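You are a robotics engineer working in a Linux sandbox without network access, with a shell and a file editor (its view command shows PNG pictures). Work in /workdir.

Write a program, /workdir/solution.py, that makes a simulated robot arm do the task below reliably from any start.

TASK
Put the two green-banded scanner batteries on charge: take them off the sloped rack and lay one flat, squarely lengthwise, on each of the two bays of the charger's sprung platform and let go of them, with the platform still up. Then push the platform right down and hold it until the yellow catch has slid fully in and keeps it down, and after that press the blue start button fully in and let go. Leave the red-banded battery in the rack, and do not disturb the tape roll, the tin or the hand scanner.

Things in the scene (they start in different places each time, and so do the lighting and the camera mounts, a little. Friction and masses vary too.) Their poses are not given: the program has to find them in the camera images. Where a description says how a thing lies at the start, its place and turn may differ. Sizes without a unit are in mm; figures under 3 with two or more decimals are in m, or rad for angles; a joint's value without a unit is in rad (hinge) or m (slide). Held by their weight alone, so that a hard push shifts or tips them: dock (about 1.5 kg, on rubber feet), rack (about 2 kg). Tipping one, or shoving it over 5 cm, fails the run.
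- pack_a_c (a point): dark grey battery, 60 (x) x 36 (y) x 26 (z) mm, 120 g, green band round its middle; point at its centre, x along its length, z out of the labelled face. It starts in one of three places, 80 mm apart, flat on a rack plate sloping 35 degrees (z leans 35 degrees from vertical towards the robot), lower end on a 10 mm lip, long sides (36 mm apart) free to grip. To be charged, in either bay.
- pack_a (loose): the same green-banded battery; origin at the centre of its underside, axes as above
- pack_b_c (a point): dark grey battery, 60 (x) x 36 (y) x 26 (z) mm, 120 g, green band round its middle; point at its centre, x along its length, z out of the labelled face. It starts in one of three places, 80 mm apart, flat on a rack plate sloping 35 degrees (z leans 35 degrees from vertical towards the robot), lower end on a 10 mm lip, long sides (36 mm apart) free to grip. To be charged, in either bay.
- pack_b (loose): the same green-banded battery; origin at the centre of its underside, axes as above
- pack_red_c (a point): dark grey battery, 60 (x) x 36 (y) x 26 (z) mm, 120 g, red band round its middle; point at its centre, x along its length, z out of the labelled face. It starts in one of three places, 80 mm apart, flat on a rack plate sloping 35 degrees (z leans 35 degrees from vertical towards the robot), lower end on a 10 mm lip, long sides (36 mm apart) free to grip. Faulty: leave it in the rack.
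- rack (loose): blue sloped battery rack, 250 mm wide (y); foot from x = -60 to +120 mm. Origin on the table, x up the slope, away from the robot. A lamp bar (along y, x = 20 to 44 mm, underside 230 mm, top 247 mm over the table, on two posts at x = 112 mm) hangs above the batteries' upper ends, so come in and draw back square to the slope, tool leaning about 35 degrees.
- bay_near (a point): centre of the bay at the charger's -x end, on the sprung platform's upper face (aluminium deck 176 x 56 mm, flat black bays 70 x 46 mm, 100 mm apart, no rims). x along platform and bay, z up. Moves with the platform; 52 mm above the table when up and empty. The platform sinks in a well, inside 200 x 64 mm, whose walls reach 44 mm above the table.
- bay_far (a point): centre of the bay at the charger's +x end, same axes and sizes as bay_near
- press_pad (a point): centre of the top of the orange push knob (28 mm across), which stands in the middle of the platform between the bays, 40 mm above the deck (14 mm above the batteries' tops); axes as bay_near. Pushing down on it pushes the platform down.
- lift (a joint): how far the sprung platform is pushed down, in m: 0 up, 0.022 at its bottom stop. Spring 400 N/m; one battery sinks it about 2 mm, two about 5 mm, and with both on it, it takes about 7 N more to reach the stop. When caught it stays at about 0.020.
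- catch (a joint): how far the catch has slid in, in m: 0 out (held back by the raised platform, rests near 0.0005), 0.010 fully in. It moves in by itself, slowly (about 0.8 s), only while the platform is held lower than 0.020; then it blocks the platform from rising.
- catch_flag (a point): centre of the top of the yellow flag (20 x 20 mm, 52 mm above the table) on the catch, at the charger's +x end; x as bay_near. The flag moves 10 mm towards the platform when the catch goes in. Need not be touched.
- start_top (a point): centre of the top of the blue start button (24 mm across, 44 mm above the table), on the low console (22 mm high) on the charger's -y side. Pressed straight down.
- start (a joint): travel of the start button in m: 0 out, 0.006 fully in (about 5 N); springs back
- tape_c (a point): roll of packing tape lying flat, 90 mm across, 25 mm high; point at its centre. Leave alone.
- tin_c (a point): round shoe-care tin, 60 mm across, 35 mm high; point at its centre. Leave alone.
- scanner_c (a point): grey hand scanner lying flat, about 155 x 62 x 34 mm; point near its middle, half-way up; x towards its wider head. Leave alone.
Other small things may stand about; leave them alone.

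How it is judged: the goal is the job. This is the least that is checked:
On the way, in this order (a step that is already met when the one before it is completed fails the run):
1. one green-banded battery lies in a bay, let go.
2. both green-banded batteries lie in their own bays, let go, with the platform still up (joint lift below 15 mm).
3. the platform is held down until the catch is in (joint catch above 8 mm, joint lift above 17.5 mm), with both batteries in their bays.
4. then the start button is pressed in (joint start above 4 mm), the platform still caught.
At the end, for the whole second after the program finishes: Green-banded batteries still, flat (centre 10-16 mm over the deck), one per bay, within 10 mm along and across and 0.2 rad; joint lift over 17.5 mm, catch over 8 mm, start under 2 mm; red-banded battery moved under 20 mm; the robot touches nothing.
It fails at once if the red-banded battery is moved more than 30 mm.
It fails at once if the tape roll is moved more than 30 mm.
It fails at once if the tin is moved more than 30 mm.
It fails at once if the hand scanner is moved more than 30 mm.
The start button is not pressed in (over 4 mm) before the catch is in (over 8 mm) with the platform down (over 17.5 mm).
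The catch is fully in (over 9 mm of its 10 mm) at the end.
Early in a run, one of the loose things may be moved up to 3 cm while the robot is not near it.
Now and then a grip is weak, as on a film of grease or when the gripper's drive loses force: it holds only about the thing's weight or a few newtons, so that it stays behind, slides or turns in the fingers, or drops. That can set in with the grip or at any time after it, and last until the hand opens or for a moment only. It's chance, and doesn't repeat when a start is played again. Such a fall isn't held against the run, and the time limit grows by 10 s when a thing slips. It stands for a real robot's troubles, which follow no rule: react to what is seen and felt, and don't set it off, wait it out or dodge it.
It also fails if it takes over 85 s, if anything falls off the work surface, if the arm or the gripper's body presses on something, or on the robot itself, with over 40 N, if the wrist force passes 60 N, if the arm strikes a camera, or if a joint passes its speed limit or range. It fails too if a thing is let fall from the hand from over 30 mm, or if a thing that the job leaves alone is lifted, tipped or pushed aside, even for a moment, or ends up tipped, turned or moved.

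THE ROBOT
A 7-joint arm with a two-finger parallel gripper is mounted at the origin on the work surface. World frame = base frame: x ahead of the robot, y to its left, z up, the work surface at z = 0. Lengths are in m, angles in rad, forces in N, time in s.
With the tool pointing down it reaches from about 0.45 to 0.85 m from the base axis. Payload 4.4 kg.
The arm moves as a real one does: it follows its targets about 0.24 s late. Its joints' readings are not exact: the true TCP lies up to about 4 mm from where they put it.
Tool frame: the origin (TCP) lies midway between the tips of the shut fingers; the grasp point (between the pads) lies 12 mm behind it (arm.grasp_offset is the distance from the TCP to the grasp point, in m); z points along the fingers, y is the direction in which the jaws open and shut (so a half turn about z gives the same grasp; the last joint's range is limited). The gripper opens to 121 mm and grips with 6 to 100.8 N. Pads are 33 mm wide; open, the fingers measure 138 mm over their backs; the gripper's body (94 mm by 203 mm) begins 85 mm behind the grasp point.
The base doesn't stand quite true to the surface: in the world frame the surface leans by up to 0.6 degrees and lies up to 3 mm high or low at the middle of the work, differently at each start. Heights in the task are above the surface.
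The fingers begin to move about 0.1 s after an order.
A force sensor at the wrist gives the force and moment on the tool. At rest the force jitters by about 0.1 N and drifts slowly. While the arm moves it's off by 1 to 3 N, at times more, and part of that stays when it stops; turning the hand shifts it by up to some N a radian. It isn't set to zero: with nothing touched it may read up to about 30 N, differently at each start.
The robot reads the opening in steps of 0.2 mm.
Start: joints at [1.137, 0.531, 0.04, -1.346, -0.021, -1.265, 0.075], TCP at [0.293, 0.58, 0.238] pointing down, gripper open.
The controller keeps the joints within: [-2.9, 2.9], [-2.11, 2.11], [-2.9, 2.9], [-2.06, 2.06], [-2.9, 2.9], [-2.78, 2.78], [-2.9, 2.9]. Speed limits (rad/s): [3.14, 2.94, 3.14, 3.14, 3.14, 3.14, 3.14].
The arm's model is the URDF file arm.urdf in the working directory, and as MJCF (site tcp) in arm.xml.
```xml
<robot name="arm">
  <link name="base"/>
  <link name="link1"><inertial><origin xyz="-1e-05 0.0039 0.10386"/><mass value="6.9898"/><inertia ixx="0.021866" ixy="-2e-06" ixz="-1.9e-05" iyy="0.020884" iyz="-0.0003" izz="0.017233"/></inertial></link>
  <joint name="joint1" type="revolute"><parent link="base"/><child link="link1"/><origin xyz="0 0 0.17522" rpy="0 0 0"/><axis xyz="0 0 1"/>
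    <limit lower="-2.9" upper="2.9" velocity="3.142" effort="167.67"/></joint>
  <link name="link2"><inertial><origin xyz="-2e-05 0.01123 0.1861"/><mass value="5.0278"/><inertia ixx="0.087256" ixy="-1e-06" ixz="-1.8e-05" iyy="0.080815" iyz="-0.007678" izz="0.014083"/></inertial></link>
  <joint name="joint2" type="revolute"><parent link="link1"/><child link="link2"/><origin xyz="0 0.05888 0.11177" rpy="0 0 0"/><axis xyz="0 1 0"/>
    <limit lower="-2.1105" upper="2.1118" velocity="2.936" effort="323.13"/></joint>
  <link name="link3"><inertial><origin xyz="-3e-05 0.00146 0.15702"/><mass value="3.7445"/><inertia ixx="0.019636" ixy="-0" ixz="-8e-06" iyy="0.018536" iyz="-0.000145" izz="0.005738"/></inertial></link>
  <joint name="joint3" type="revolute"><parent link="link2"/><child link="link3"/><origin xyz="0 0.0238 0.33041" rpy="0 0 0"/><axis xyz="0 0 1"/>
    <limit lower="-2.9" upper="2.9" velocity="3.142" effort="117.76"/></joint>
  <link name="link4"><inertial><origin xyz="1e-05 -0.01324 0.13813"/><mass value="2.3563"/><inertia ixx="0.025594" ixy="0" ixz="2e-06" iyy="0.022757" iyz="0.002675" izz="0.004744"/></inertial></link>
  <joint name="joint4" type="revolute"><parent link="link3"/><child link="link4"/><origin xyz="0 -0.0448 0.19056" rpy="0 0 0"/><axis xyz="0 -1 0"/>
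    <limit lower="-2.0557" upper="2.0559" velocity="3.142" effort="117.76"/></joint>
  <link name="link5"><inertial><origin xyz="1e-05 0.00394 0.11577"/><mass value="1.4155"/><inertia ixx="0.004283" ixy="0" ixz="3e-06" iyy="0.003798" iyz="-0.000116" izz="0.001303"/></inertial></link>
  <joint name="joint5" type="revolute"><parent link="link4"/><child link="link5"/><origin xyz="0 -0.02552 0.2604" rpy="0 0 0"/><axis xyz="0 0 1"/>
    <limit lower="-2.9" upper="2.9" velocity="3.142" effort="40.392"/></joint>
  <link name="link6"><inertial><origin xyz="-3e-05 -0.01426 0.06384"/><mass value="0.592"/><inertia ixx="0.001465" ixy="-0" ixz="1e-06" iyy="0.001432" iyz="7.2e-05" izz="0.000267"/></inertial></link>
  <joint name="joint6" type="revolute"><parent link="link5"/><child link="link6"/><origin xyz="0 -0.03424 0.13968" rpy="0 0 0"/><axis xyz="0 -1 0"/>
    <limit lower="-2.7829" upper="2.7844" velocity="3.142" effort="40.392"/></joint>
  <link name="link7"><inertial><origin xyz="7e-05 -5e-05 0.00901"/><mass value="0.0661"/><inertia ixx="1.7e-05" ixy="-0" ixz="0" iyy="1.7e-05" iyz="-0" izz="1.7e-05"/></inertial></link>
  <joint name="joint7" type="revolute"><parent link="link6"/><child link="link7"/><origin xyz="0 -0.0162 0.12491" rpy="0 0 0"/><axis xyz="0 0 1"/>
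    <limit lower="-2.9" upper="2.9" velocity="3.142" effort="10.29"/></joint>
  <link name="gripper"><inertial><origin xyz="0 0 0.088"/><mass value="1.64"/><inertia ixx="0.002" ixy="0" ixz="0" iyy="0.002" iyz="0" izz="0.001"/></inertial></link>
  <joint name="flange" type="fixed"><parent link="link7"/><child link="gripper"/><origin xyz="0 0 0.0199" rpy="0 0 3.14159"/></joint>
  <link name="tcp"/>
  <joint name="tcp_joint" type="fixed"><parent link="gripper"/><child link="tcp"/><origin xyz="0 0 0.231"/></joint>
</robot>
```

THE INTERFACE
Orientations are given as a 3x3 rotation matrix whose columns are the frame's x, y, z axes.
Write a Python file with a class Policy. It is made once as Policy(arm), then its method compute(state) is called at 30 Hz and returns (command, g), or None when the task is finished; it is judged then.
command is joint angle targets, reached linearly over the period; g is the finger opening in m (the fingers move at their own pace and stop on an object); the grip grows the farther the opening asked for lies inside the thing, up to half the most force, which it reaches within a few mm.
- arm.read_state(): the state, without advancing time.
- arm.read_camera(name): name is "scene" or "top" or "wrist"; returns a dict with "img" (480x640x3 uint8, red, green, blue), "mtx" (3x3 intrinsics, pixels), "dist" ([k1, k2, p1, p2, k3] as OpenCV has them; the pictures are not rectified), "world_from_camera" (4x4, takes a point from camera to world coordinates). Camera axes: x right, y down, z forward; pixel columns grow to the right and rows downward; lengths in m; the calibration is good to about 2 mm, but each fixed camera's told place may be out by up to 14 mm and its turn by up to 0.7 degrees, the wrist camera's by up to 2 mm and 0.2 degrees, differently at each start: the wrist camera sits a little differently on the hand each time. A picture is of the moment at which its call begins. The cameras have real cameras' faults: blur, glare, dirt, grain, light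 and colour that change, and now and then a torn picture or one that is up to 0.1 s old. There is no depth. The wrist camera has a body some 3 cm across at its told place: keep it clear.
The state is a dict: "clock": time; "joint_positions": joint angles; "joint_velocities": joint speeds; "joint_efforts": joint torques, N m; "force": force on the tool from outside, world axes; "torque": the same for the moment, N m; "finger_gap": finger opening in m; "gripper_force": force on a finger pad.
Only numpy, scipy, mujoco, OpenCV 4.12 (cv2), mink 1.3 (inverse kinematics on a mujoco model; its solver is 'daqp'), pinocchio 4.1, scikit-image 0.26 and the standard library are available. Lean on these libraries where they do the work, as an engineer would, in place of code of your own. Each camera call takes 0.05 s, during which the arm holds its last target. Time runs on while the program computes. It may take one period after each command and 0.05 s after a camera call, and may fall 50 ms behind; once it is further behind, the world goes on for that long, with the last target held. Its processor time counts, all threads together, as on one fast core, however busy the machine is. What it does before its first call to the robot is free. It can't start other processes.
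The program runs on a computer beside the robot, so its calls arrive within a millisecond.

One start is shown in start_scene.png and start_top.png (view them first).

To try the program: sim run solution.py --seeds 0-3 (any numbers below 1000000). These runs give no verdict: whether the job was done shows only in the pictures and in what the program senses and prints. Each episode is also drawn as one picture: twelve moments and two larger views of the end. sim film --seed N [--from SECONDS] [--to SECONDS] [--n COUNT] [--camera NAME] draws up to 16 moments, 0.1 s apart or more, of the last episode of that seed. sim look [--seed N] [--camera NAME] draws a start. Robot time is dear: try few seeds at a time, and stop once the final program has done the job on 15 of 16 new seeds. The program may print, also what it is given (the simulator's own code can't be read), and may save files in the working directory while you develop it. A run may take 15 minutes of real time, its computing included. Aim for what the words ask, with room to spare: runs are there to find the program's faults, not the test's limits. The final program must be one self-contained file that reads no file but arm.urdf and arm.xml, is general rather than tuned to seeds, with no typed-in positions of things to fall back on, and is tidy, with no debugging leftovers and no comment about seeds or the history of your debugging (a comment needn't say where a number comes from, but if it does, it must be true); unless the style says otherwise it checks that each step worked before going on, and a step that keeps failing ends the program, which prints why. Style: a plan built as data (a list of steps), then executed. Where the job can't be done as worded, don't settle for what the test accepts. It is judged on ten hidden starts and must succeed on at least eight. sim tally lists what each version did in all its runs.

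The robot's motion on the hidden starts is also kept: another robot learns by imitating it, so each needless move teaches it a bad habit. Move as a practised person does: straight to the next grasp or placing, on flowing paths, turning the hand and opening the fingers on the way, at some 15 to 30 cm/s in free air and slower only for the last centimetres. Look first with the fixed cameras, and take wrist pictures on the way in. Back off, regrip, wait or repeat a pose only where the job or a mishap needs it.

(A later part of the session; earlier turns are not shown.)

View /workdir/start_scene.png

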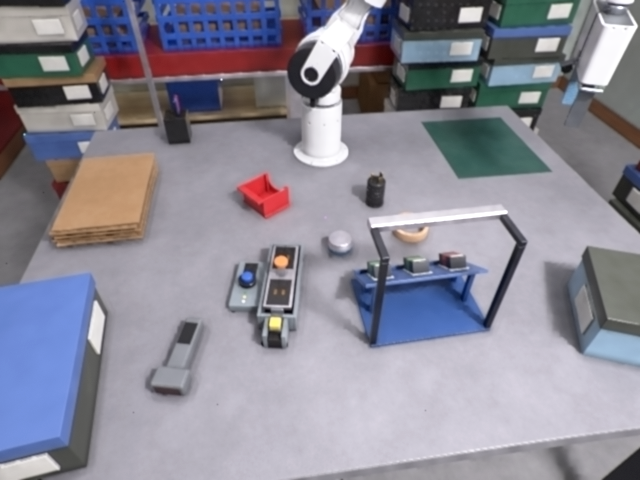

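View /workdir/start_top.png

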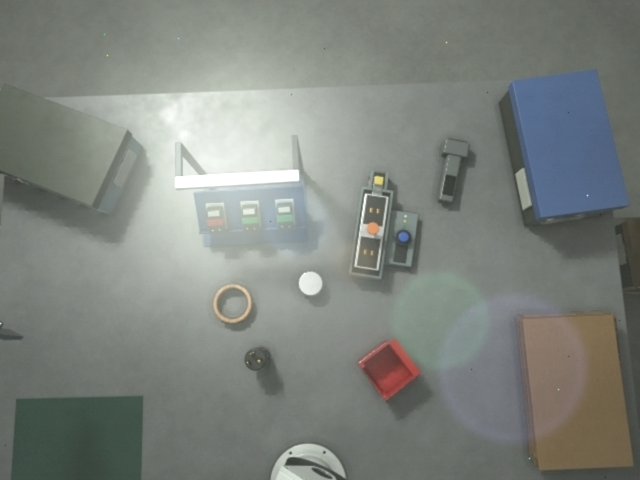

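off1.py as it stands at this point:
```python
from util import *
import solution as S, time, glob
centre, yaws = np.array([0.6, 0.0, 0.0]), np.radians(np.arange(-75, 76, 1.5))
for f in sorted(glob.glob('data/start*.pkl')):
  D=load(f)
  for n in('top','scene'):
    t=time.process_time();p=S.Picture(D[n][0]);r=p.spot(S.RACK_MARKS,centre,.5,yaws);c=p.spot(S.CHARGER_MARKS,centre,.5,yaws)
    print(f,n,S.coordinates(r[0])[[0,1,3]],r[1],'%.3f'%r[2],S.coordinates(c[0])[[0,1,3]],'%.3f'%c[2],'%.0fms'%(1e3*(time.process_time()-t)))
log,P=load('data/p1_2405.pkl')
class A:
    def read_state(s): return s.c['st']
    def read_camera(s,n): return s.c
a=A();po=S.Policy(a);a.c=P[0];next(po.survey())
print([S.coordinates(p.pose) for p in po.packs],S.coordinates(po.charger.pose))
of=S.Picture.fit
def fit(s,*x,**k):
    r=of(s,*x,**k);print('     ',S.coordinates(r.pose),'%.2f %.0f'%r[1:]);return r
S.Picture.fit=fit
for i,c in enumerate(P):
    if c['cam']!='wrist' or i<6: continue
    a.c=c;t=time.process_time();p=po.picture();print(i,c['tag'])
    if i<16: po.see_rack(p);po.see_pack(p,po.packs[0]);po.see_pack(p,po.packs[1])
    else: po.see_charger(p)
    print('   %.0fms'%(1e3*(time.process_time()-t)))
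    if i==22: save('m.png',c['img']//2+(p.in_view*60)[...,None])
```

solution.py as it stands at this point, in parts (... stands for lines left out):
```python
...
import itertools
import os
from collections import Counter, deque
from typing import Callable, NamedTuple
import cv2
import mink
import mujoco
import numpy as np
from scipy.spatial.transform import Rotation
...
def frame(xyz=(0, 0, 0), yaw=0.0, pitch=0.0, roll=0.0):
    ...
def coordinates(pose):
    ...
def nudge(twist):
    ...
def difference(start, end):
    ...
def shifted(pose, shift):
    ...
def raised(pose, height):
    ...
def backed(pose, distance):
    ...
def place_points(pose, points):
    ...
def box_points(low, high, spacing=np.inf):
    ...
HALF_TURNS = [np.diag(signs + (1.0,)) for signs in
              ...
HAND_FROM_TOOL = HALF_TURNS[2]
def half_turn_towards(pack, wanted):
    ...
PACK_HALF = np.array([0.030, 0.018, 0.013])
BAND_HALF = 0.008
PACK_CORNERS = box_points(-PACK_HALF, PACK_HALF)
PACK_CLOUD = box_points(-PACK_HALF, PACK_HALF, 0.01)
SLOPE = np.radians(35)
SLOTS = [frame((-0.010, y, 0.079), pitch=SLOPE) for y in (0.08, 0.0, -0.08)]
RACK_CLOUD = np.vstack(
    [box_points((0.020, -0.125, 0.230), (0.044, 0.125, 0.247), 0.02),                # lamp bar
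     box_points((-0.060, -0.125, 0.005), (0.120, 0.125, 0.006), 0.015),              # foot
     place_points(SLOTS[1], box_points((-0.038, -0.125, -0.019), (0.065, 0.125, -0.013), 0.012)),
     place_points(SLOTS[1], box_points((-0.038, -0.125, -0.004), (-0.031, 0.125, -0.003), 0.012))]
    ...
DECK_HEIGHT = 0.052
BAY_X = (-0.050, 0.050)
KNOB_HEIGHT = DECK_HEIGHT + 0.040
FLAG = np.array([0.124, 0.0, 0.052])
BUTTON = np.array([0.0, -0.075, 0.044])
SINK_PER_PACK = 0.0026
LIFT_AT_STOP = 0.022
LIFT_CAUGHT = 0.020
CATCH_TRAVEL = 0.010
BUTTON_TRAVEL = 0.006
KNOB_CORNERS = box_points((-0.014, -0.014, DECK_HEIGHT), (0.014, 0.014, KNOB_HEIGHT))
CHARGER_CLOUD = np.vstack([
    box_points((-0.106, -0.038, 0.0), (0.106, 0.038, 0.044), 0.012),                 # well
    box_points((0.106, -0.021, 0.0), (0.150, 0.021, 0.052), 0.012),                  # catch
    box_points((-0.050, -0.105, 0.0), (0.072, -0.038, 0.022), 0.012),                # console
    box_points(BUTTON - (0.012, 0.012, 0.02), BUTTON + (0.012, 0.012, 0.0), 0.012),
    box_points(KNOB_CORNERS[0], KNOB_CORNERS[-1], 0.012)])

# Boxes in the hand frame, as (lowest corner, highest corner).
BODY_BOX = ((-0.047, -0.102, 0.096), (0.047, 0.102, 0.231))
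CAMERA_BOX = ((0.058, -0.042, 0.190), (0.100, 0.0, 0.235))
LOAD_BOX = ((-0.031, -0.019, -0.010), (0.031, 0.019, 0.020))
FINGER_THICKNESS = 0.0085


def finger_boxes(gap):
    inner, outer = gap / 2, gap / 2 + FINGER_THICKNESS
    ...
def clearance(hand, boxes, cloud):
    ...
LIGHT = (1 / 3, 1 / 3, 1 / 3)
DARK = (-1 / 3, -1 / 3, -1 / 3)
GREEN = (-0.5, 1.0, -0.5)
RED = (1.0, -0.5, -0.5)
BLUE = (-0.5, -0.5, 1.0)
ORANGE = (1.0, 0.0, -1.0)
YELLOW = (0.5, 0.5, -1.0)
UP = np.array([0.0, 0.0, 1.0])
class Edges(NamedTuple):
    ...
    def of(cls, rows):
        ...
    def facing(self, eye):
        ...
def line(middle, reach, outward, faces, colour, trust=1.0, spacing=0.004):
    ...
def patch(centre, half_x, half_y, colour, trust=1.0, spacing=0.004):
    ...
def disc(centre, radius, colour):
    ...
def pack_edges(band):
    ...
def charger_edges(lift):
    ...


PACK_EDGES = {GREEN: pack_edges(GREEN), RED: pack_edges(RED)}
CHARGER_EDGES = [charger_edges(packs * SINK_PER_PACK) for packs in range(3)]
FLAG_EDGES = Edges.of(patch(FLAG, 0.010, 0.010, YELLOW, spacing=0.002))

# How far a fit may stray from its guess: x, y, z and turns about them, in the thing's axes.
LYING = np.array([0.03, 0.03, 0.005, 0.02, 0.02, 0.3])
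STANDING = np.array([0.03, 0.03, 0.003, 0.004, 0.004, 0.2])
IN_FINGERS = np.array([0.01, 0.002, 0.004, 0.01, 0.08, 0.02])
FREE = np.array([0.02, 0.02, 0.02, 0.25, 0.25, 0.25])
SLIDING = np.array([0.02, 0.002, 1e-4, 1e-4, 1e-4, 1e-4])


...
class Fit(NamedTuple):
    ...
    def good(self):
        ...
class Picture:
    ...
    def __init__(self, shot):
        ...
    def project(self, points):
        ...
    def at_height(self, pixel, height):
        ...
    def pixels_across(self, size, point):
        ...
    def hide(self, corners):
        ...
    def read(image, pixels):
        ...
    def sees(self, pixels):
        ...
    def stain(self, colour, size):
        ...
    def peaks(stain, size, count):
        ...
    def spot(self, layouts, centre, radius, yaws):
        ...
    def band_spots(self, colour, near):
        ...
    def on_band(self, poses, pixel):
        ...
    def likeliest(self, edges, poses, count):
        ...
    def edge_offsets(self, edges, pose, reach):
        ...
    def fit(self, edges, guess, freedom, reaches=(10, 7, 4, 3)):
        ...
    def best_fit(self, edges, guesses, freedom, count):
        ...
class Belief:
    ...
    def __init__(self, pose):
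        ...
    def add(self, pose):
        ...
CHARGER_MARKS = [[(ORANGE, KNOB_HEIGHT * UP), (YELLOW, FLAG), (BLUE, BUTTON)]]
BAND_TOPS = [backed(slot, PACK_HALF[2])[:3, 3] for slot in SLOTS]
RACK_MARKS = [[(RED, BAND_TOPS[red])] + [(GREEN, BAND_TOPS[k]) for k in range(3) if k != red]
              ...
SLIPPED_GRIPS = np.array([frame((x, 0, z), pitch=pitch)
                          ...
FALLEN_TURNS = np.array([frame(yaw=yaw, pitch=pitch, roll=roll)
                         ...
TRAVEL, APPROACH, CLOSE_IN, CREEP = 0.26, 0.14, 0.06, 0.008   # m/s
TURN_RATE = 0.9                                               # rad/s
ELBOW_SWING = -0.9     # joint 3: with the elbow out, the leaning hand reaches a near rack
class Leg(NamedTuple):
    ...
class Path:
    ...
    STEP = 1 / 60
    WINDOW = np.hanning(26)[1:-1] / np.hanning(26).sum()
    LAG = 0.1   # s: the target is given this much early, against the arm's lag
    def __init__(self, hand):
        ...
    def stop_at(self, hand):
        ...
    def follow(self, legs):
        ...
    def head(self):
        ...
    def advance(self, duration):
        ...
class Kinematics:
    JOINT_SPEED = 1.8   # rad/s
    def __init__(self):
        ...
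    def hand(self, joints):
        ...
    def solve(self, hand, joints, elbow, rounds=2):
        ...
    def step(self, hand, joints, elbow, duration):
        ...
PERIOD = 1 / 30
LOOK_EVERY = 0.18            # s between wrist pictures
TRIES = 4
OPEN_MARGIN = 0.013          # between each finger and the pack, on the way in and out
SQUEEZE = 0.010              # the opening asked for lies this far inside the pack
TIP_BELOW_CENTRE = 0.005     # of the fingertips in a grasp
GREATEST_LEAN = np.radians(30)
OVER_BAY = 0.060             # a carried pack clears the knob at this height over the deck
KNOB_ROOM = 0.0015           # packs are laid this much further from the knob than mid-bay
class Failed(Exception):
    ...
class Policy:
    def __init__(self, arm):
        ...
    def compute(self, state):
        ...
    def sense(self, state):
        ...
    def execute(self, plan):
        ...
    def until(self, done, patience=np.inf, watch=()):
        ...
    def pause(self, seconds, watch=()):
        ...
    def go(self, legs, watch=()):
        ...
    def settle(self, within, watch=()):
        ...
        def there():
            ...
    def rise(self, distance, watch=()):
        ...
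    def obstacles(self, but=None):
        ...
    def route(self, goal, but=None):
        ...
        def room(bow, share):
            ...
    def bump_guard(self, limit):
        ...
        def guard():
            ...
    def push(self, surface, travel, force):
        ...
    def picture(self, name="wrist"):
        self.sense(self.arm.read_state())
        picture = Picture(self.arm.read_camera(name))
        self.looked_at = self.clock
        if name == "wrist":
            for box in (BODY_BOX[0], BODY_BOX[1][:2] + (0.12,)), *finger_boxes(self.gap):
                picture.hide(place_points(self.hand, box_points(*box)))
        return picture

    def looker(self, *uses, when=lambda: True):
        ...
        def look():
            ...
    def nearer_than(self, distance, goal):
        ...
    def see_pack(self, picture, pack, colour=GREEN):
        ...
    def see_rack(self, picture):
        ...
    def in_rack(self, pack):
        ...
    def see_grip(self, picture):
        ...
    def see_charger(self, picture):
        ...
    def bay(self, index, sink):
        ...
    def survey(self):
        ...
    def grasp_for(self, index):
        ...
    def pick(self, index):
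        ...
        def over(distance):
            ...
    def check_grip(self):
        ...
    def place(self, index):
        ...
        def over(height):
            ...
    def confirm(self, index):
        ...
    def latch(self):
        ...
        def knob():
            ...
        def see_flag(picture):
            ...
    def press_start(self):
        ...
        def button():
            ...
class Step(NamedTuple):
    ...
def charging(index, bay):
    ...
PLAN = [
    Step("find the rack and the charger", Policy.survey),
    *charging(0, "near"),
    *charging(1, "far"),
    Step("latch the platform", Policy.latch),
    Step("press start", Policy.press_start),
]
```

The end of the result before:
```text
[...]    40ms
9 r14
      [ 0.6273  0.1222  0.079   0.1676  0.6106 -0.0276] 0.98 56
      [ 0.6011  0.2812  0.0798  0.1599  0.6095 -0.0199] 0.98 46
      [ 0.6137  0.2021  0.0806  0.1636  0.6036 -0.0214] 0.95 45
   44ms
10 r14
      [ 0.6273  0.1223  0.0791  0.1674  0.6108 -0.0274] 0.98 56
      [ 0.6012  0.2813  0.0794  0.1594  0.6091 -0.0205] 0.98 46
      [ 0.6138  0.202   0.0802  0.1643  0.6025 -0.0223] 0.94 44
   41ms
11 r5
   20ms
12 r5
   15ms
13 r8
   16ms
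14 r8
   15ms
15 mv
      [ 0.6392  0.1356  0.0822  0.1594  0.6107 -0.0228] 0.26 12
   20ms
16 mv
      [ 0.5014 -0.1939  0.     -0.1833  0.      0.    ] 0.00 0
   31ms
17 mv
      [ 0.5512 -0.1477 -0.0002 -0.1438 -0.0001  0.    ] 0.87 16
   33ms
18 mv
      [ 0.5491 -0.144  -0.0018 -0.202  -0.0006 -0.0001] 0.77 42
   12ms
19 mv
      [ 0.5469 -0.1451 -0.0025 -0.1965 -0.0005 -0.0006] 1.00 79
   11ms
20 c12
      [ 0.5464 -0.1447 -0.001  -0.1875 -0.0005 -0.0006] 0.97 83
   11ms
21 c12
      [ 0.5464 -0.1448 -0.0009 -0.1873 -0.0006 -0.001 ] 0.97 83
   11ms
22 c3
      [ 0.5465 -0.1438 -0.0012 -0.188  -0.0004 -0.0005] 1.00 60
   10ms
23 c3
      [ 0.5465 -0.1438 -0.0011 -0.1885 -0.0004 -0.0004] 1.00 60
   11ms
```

```bash
cd /workdir; cat >> off1.py <<'E'
a.c=P[11];p=po.picture();pk=po.packs[0]
print(S.coordinates(pk.pose));sp=p.band_spots(S.GREEN,pk.pose[:3,3]);print(sp,p.project(pk.pose[:3,3]),p.in_view.mean())
save('m.png',np.hstack([P[11]['img']//2+(p.in_view*60)[...,None],cv2.imread('m.png')[...,::-1]]))
E
python off1.py | tail -8
```

View /workdir/m.png

```text
      [ 0.5465 -0.1438 -0.0011 -0.1885 -0.0004 -0.0004] 1.00 60
   10ms
[ 0.6013  0.2813  0.0794  0.1599  0.6095 -0.0207]
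[[164.  44.]
 [228.  42.]
 [350.  38.]
 [108. 198.]
 [ 40.  98.]] [290.4544 268.5624] 0.49375
```

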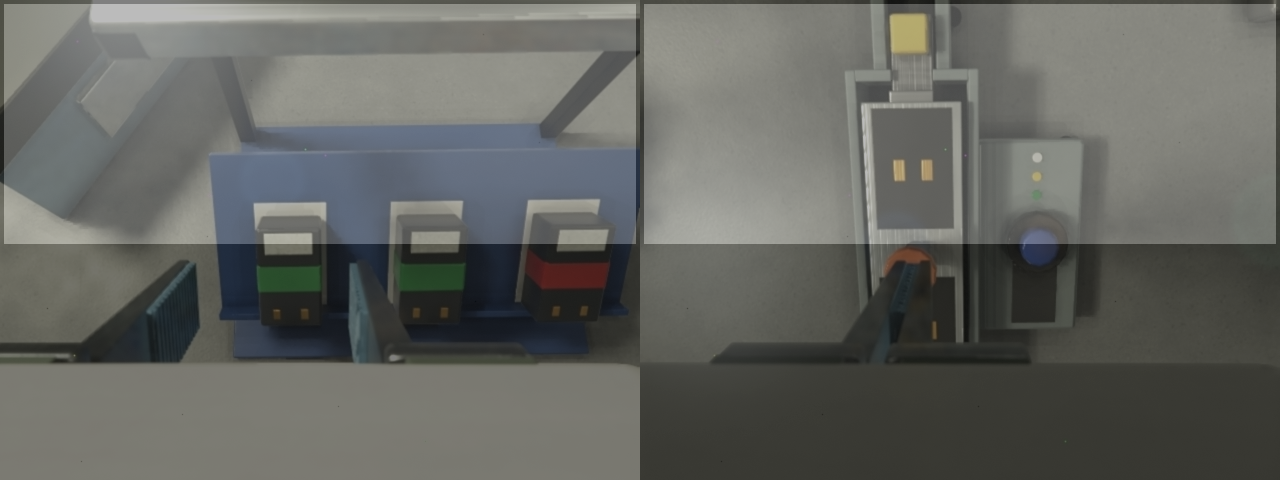

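```bash
cd /workdir; python - <<'E'
s=open('solution.py').read()
s=s.replace("for box in (BODY_BOX[0], BODY_BOX[1][:2] + (0.12,)), *finger_boxes(self.gap):","for box in PALM_BOX, *finger_boxes(self.gap):")
s=s.replace("CAMERA_BOX = (","PALM_BOX = ((-0.047, -0.102, 0.096), (0.020, 0.102, 0.097))    # what the wrist camera can't see past\nCAMERA_BOX = (")
s=s.replace("LYING = np.array([0.03, 0.03, 0.005, 0.02, 0.02, 0.3])","LYING = np.array([0.03, 0.03, 0.005, 0.04, 0.03, 0.3])")
open('solution.py','w').write(s)
E
sed -i '$d' off1.py; python off1.py | tail -62 | head -45
cat > harness.py <<'E'

# ---- development harness
import pickle, time
_Base=Policy
class _Arm:
    def __init__(s,arm,o): s.arm=arm; s.o=o
    def read_state(s): return s.arm.read_state()
    def read_camera(s,n):
        st=s.arm.read_state(); c=s.arm.read_camera(n); s.o.pics.append(dict(c,st=st,cam=n,fits=[],step=s.o.cur)); return c
_fit=Picture.fit; _cur=[None]
def _f(s,edges,*a,**k):
    r=_fit(s,edges,*a,**k)
    kind='G' if edges is PACK_EDGES[GREEN] else 'R' if edges is PACK_EDGES[RED] else 'F' if edges is FLAG_EDGES else 'C'
    _cur[0].pics[-1]['fits'].append((kind,r.pose,r.share,r.support,bool(r.good))); return r
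Picture.fit=_f
class Policy(_Base):
    def __init__(s,arm):
        s.pics=[]; s.log=[]; s.cur=''; s.id=None; _cur[0]=s; s.saved=0
        super().__init__(_Arm(arm,s))
        def wrap(st):
            def act(p,*a):
                s.cur=st.action.__name__+str(a); s.marks.append((round(s.clock,2),s.cur))
                yield from getattr(p,st.action.__name__)(*a)
            return st._replace(action=act,remedy=tuple(wrap(r) for r in st.remedy))
        s.marks=[]; s.program=s.execute([wrap(st) for st in PLAN])
        s.f=None
    def compute(s,state):
        if s.f is None:
            s.id='data/r%s_%d.pkl'%(TAG,int(abs(state['force'][0])*1e3)); print(s.id); s.f=open(s.id,'wb')
        t=time.process_time(); r=super().compute(state); dt=time.process_time()-t
        pickle.dump(dict(st=state,cmd=r,cur=s.cur,hand=coordinates(s.kinematics.hand(np.array(state['joint_positions']))),lead=s.path.lead,dt=dt,pics=s.pics,grip=s.grip.pose if s.grip else None,
            packs=[p.pose for p in s.packs],charger=s.charger.pose if s.charger else None,rack=s.rack),s.f); s.f.flush(); s.pics=[]
        if r is None:
            print(' '.join(f'{t}:{n}' for t,n in s.marks))
        return r
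E
cat > dev.sh <<'E'
#!/bin/bash
# dev.sh tag seeds [extra harness]
(cat solution.py; echo "TAG='$1'"; cat harness.py $3) > dev.py; sim run dev.py --seeds $2
E
chmod +x dev.sh; ./dev.sh a 2-2
```

```text
9 r14
      [ 0.6271  0.1224  0.0795  0.1648  0.6114 -0.0326] 0.95 69
      [ 0.6012  0.2811  0.0796  0.1665  0.609  -0.0264] 0.96 60
      [ 0.6137  0.202   0.0804  0.1633  0.5987 -0.0218] 0.91 57
   74ms
10 r14
      [ 0.6271  0.1224  0.0795  0.1658  0.6114 -0.0339] 0.95 69
      [ 0.6012  0.2811  0.0795  0.167   0.6081 -0.0279] 0.96 60
      [ 0.6138  0.2019  0.0801  0.1627  0.5972 -0.0229] 0.90 56
   65ms
11 r5
      [ 0.6267  0.122   0.0786  0.166   0.6104 -0.0283] 0.96 70
      [ 0.6006  0.2811  0.0796  0.1672  0.6116 -0.024 ] 0.90 56
      [ 0.6134  0.2019  0.0794  0.1626  0.5988 -0.0169] 0.92 58
   70ms
12 r5
      [ 0.6267  0.122   0.0786  0.1661  0.6106 -0.0287] 0.96 70
      [ 0.6006  0.281   0.0797  0.1673  0.6118 -0.0236] 0.90 56
      [ 0.6134  0.2019  0.0792  0.1617  0.5972 -0.0155] 0.92 58
   67ms
13 r8
      [ 0.6251  0.1226  0.0788  0.1644  0.609  -0.0197] 0.92 58
      [ 0.5982  0.2855  0.0794  0.1612  0.6075 -0.0202] 0.58 27
      [ 0.6121  0.2018  0.0786  0.1663  0.5968 -0.013 ] 0.93 58
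   87ms
14 r8
      [ 0.6252  0.1226  0.0786  0.165   0.61   -0.019 ] 0.92 57
      [ 0.5981  0.2862  0.0794  0.1557  0.6072 -0.0159] 0.55 26
      [ 0.6121  0.2018  0.0786  0.167   0.5965 -0.0122] 0.92 58
   74ms
15 mv
      [ 0.625   0.1226  0.0789  0.164   0.6106 -0.0176] 0.92 57
      [0.5979 0.2874 0.0797 0.1194 0.6037 0.0046] 0.54 27
      [ 0.6121  0.2019  0.0783  0.1647  0.5943 -0.0076] 0.92 58
   88ms
16 mv
      [ 0.5014 -0.1939  0.     -0.1833  0.      0.    ] 0.00 0
   77ms
17 mv
      [ 0.5524 -0.1425 -0.0009 -0.2056 -0.0002 -0.0003] 0.77 39
   72ms
18 mv
      [ 0.549  -0.1444 -0.0014 -0.1954 -0.0003 -0.0005] 0.76 85
   22ms
19 mv
seed 2: stopped at 6.25 s: the program stopped with an error, or used up its computing time (6.25 s)
  peaks (forces smoothed over 0.04 s; joint_speed as a share of its limit): {'wrist_N': 4.36, 'joint_speed': 0.28}
  printed:
    Traceback (most recent call last):
      File "/workdir/dev.py", line 972, in compute
        t=time.process_time(); r=super().compute(state); dt=time.process_time()-t
                                 ~~~~~~~~~~~~~~~^^^^^^^
      File "/workdir/dev.py", line 600, in compute
        self.joints = self.kinematics.step(self.path.advance(duration), self.joints, elbow, duration)
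                                           ~~~~~~~~~~~~~~~~~^^^^^^^^^^
      File "/workdir/dev.py", line 503, in advance
        goal = coordinates(self.legs[0].goal()) if self.legs else self.lead
                           ~~~~~~~~~~~~~~~~~^^
      File "/workdir/dev.py", line 859, in <lambda>
        return lambda: raised(self.bay(index, sink), height) @ np.linalg.inv(self.grip.pose @ turn)
                                                                             ^^^^^^^^^^^^^^
    AttributeError: 'NoneType' object has no attribute 'pose'
    data/ra_240.pkl
seed 2 drawn, picture: /workdir/pics/film_13_2.png
1 run
```

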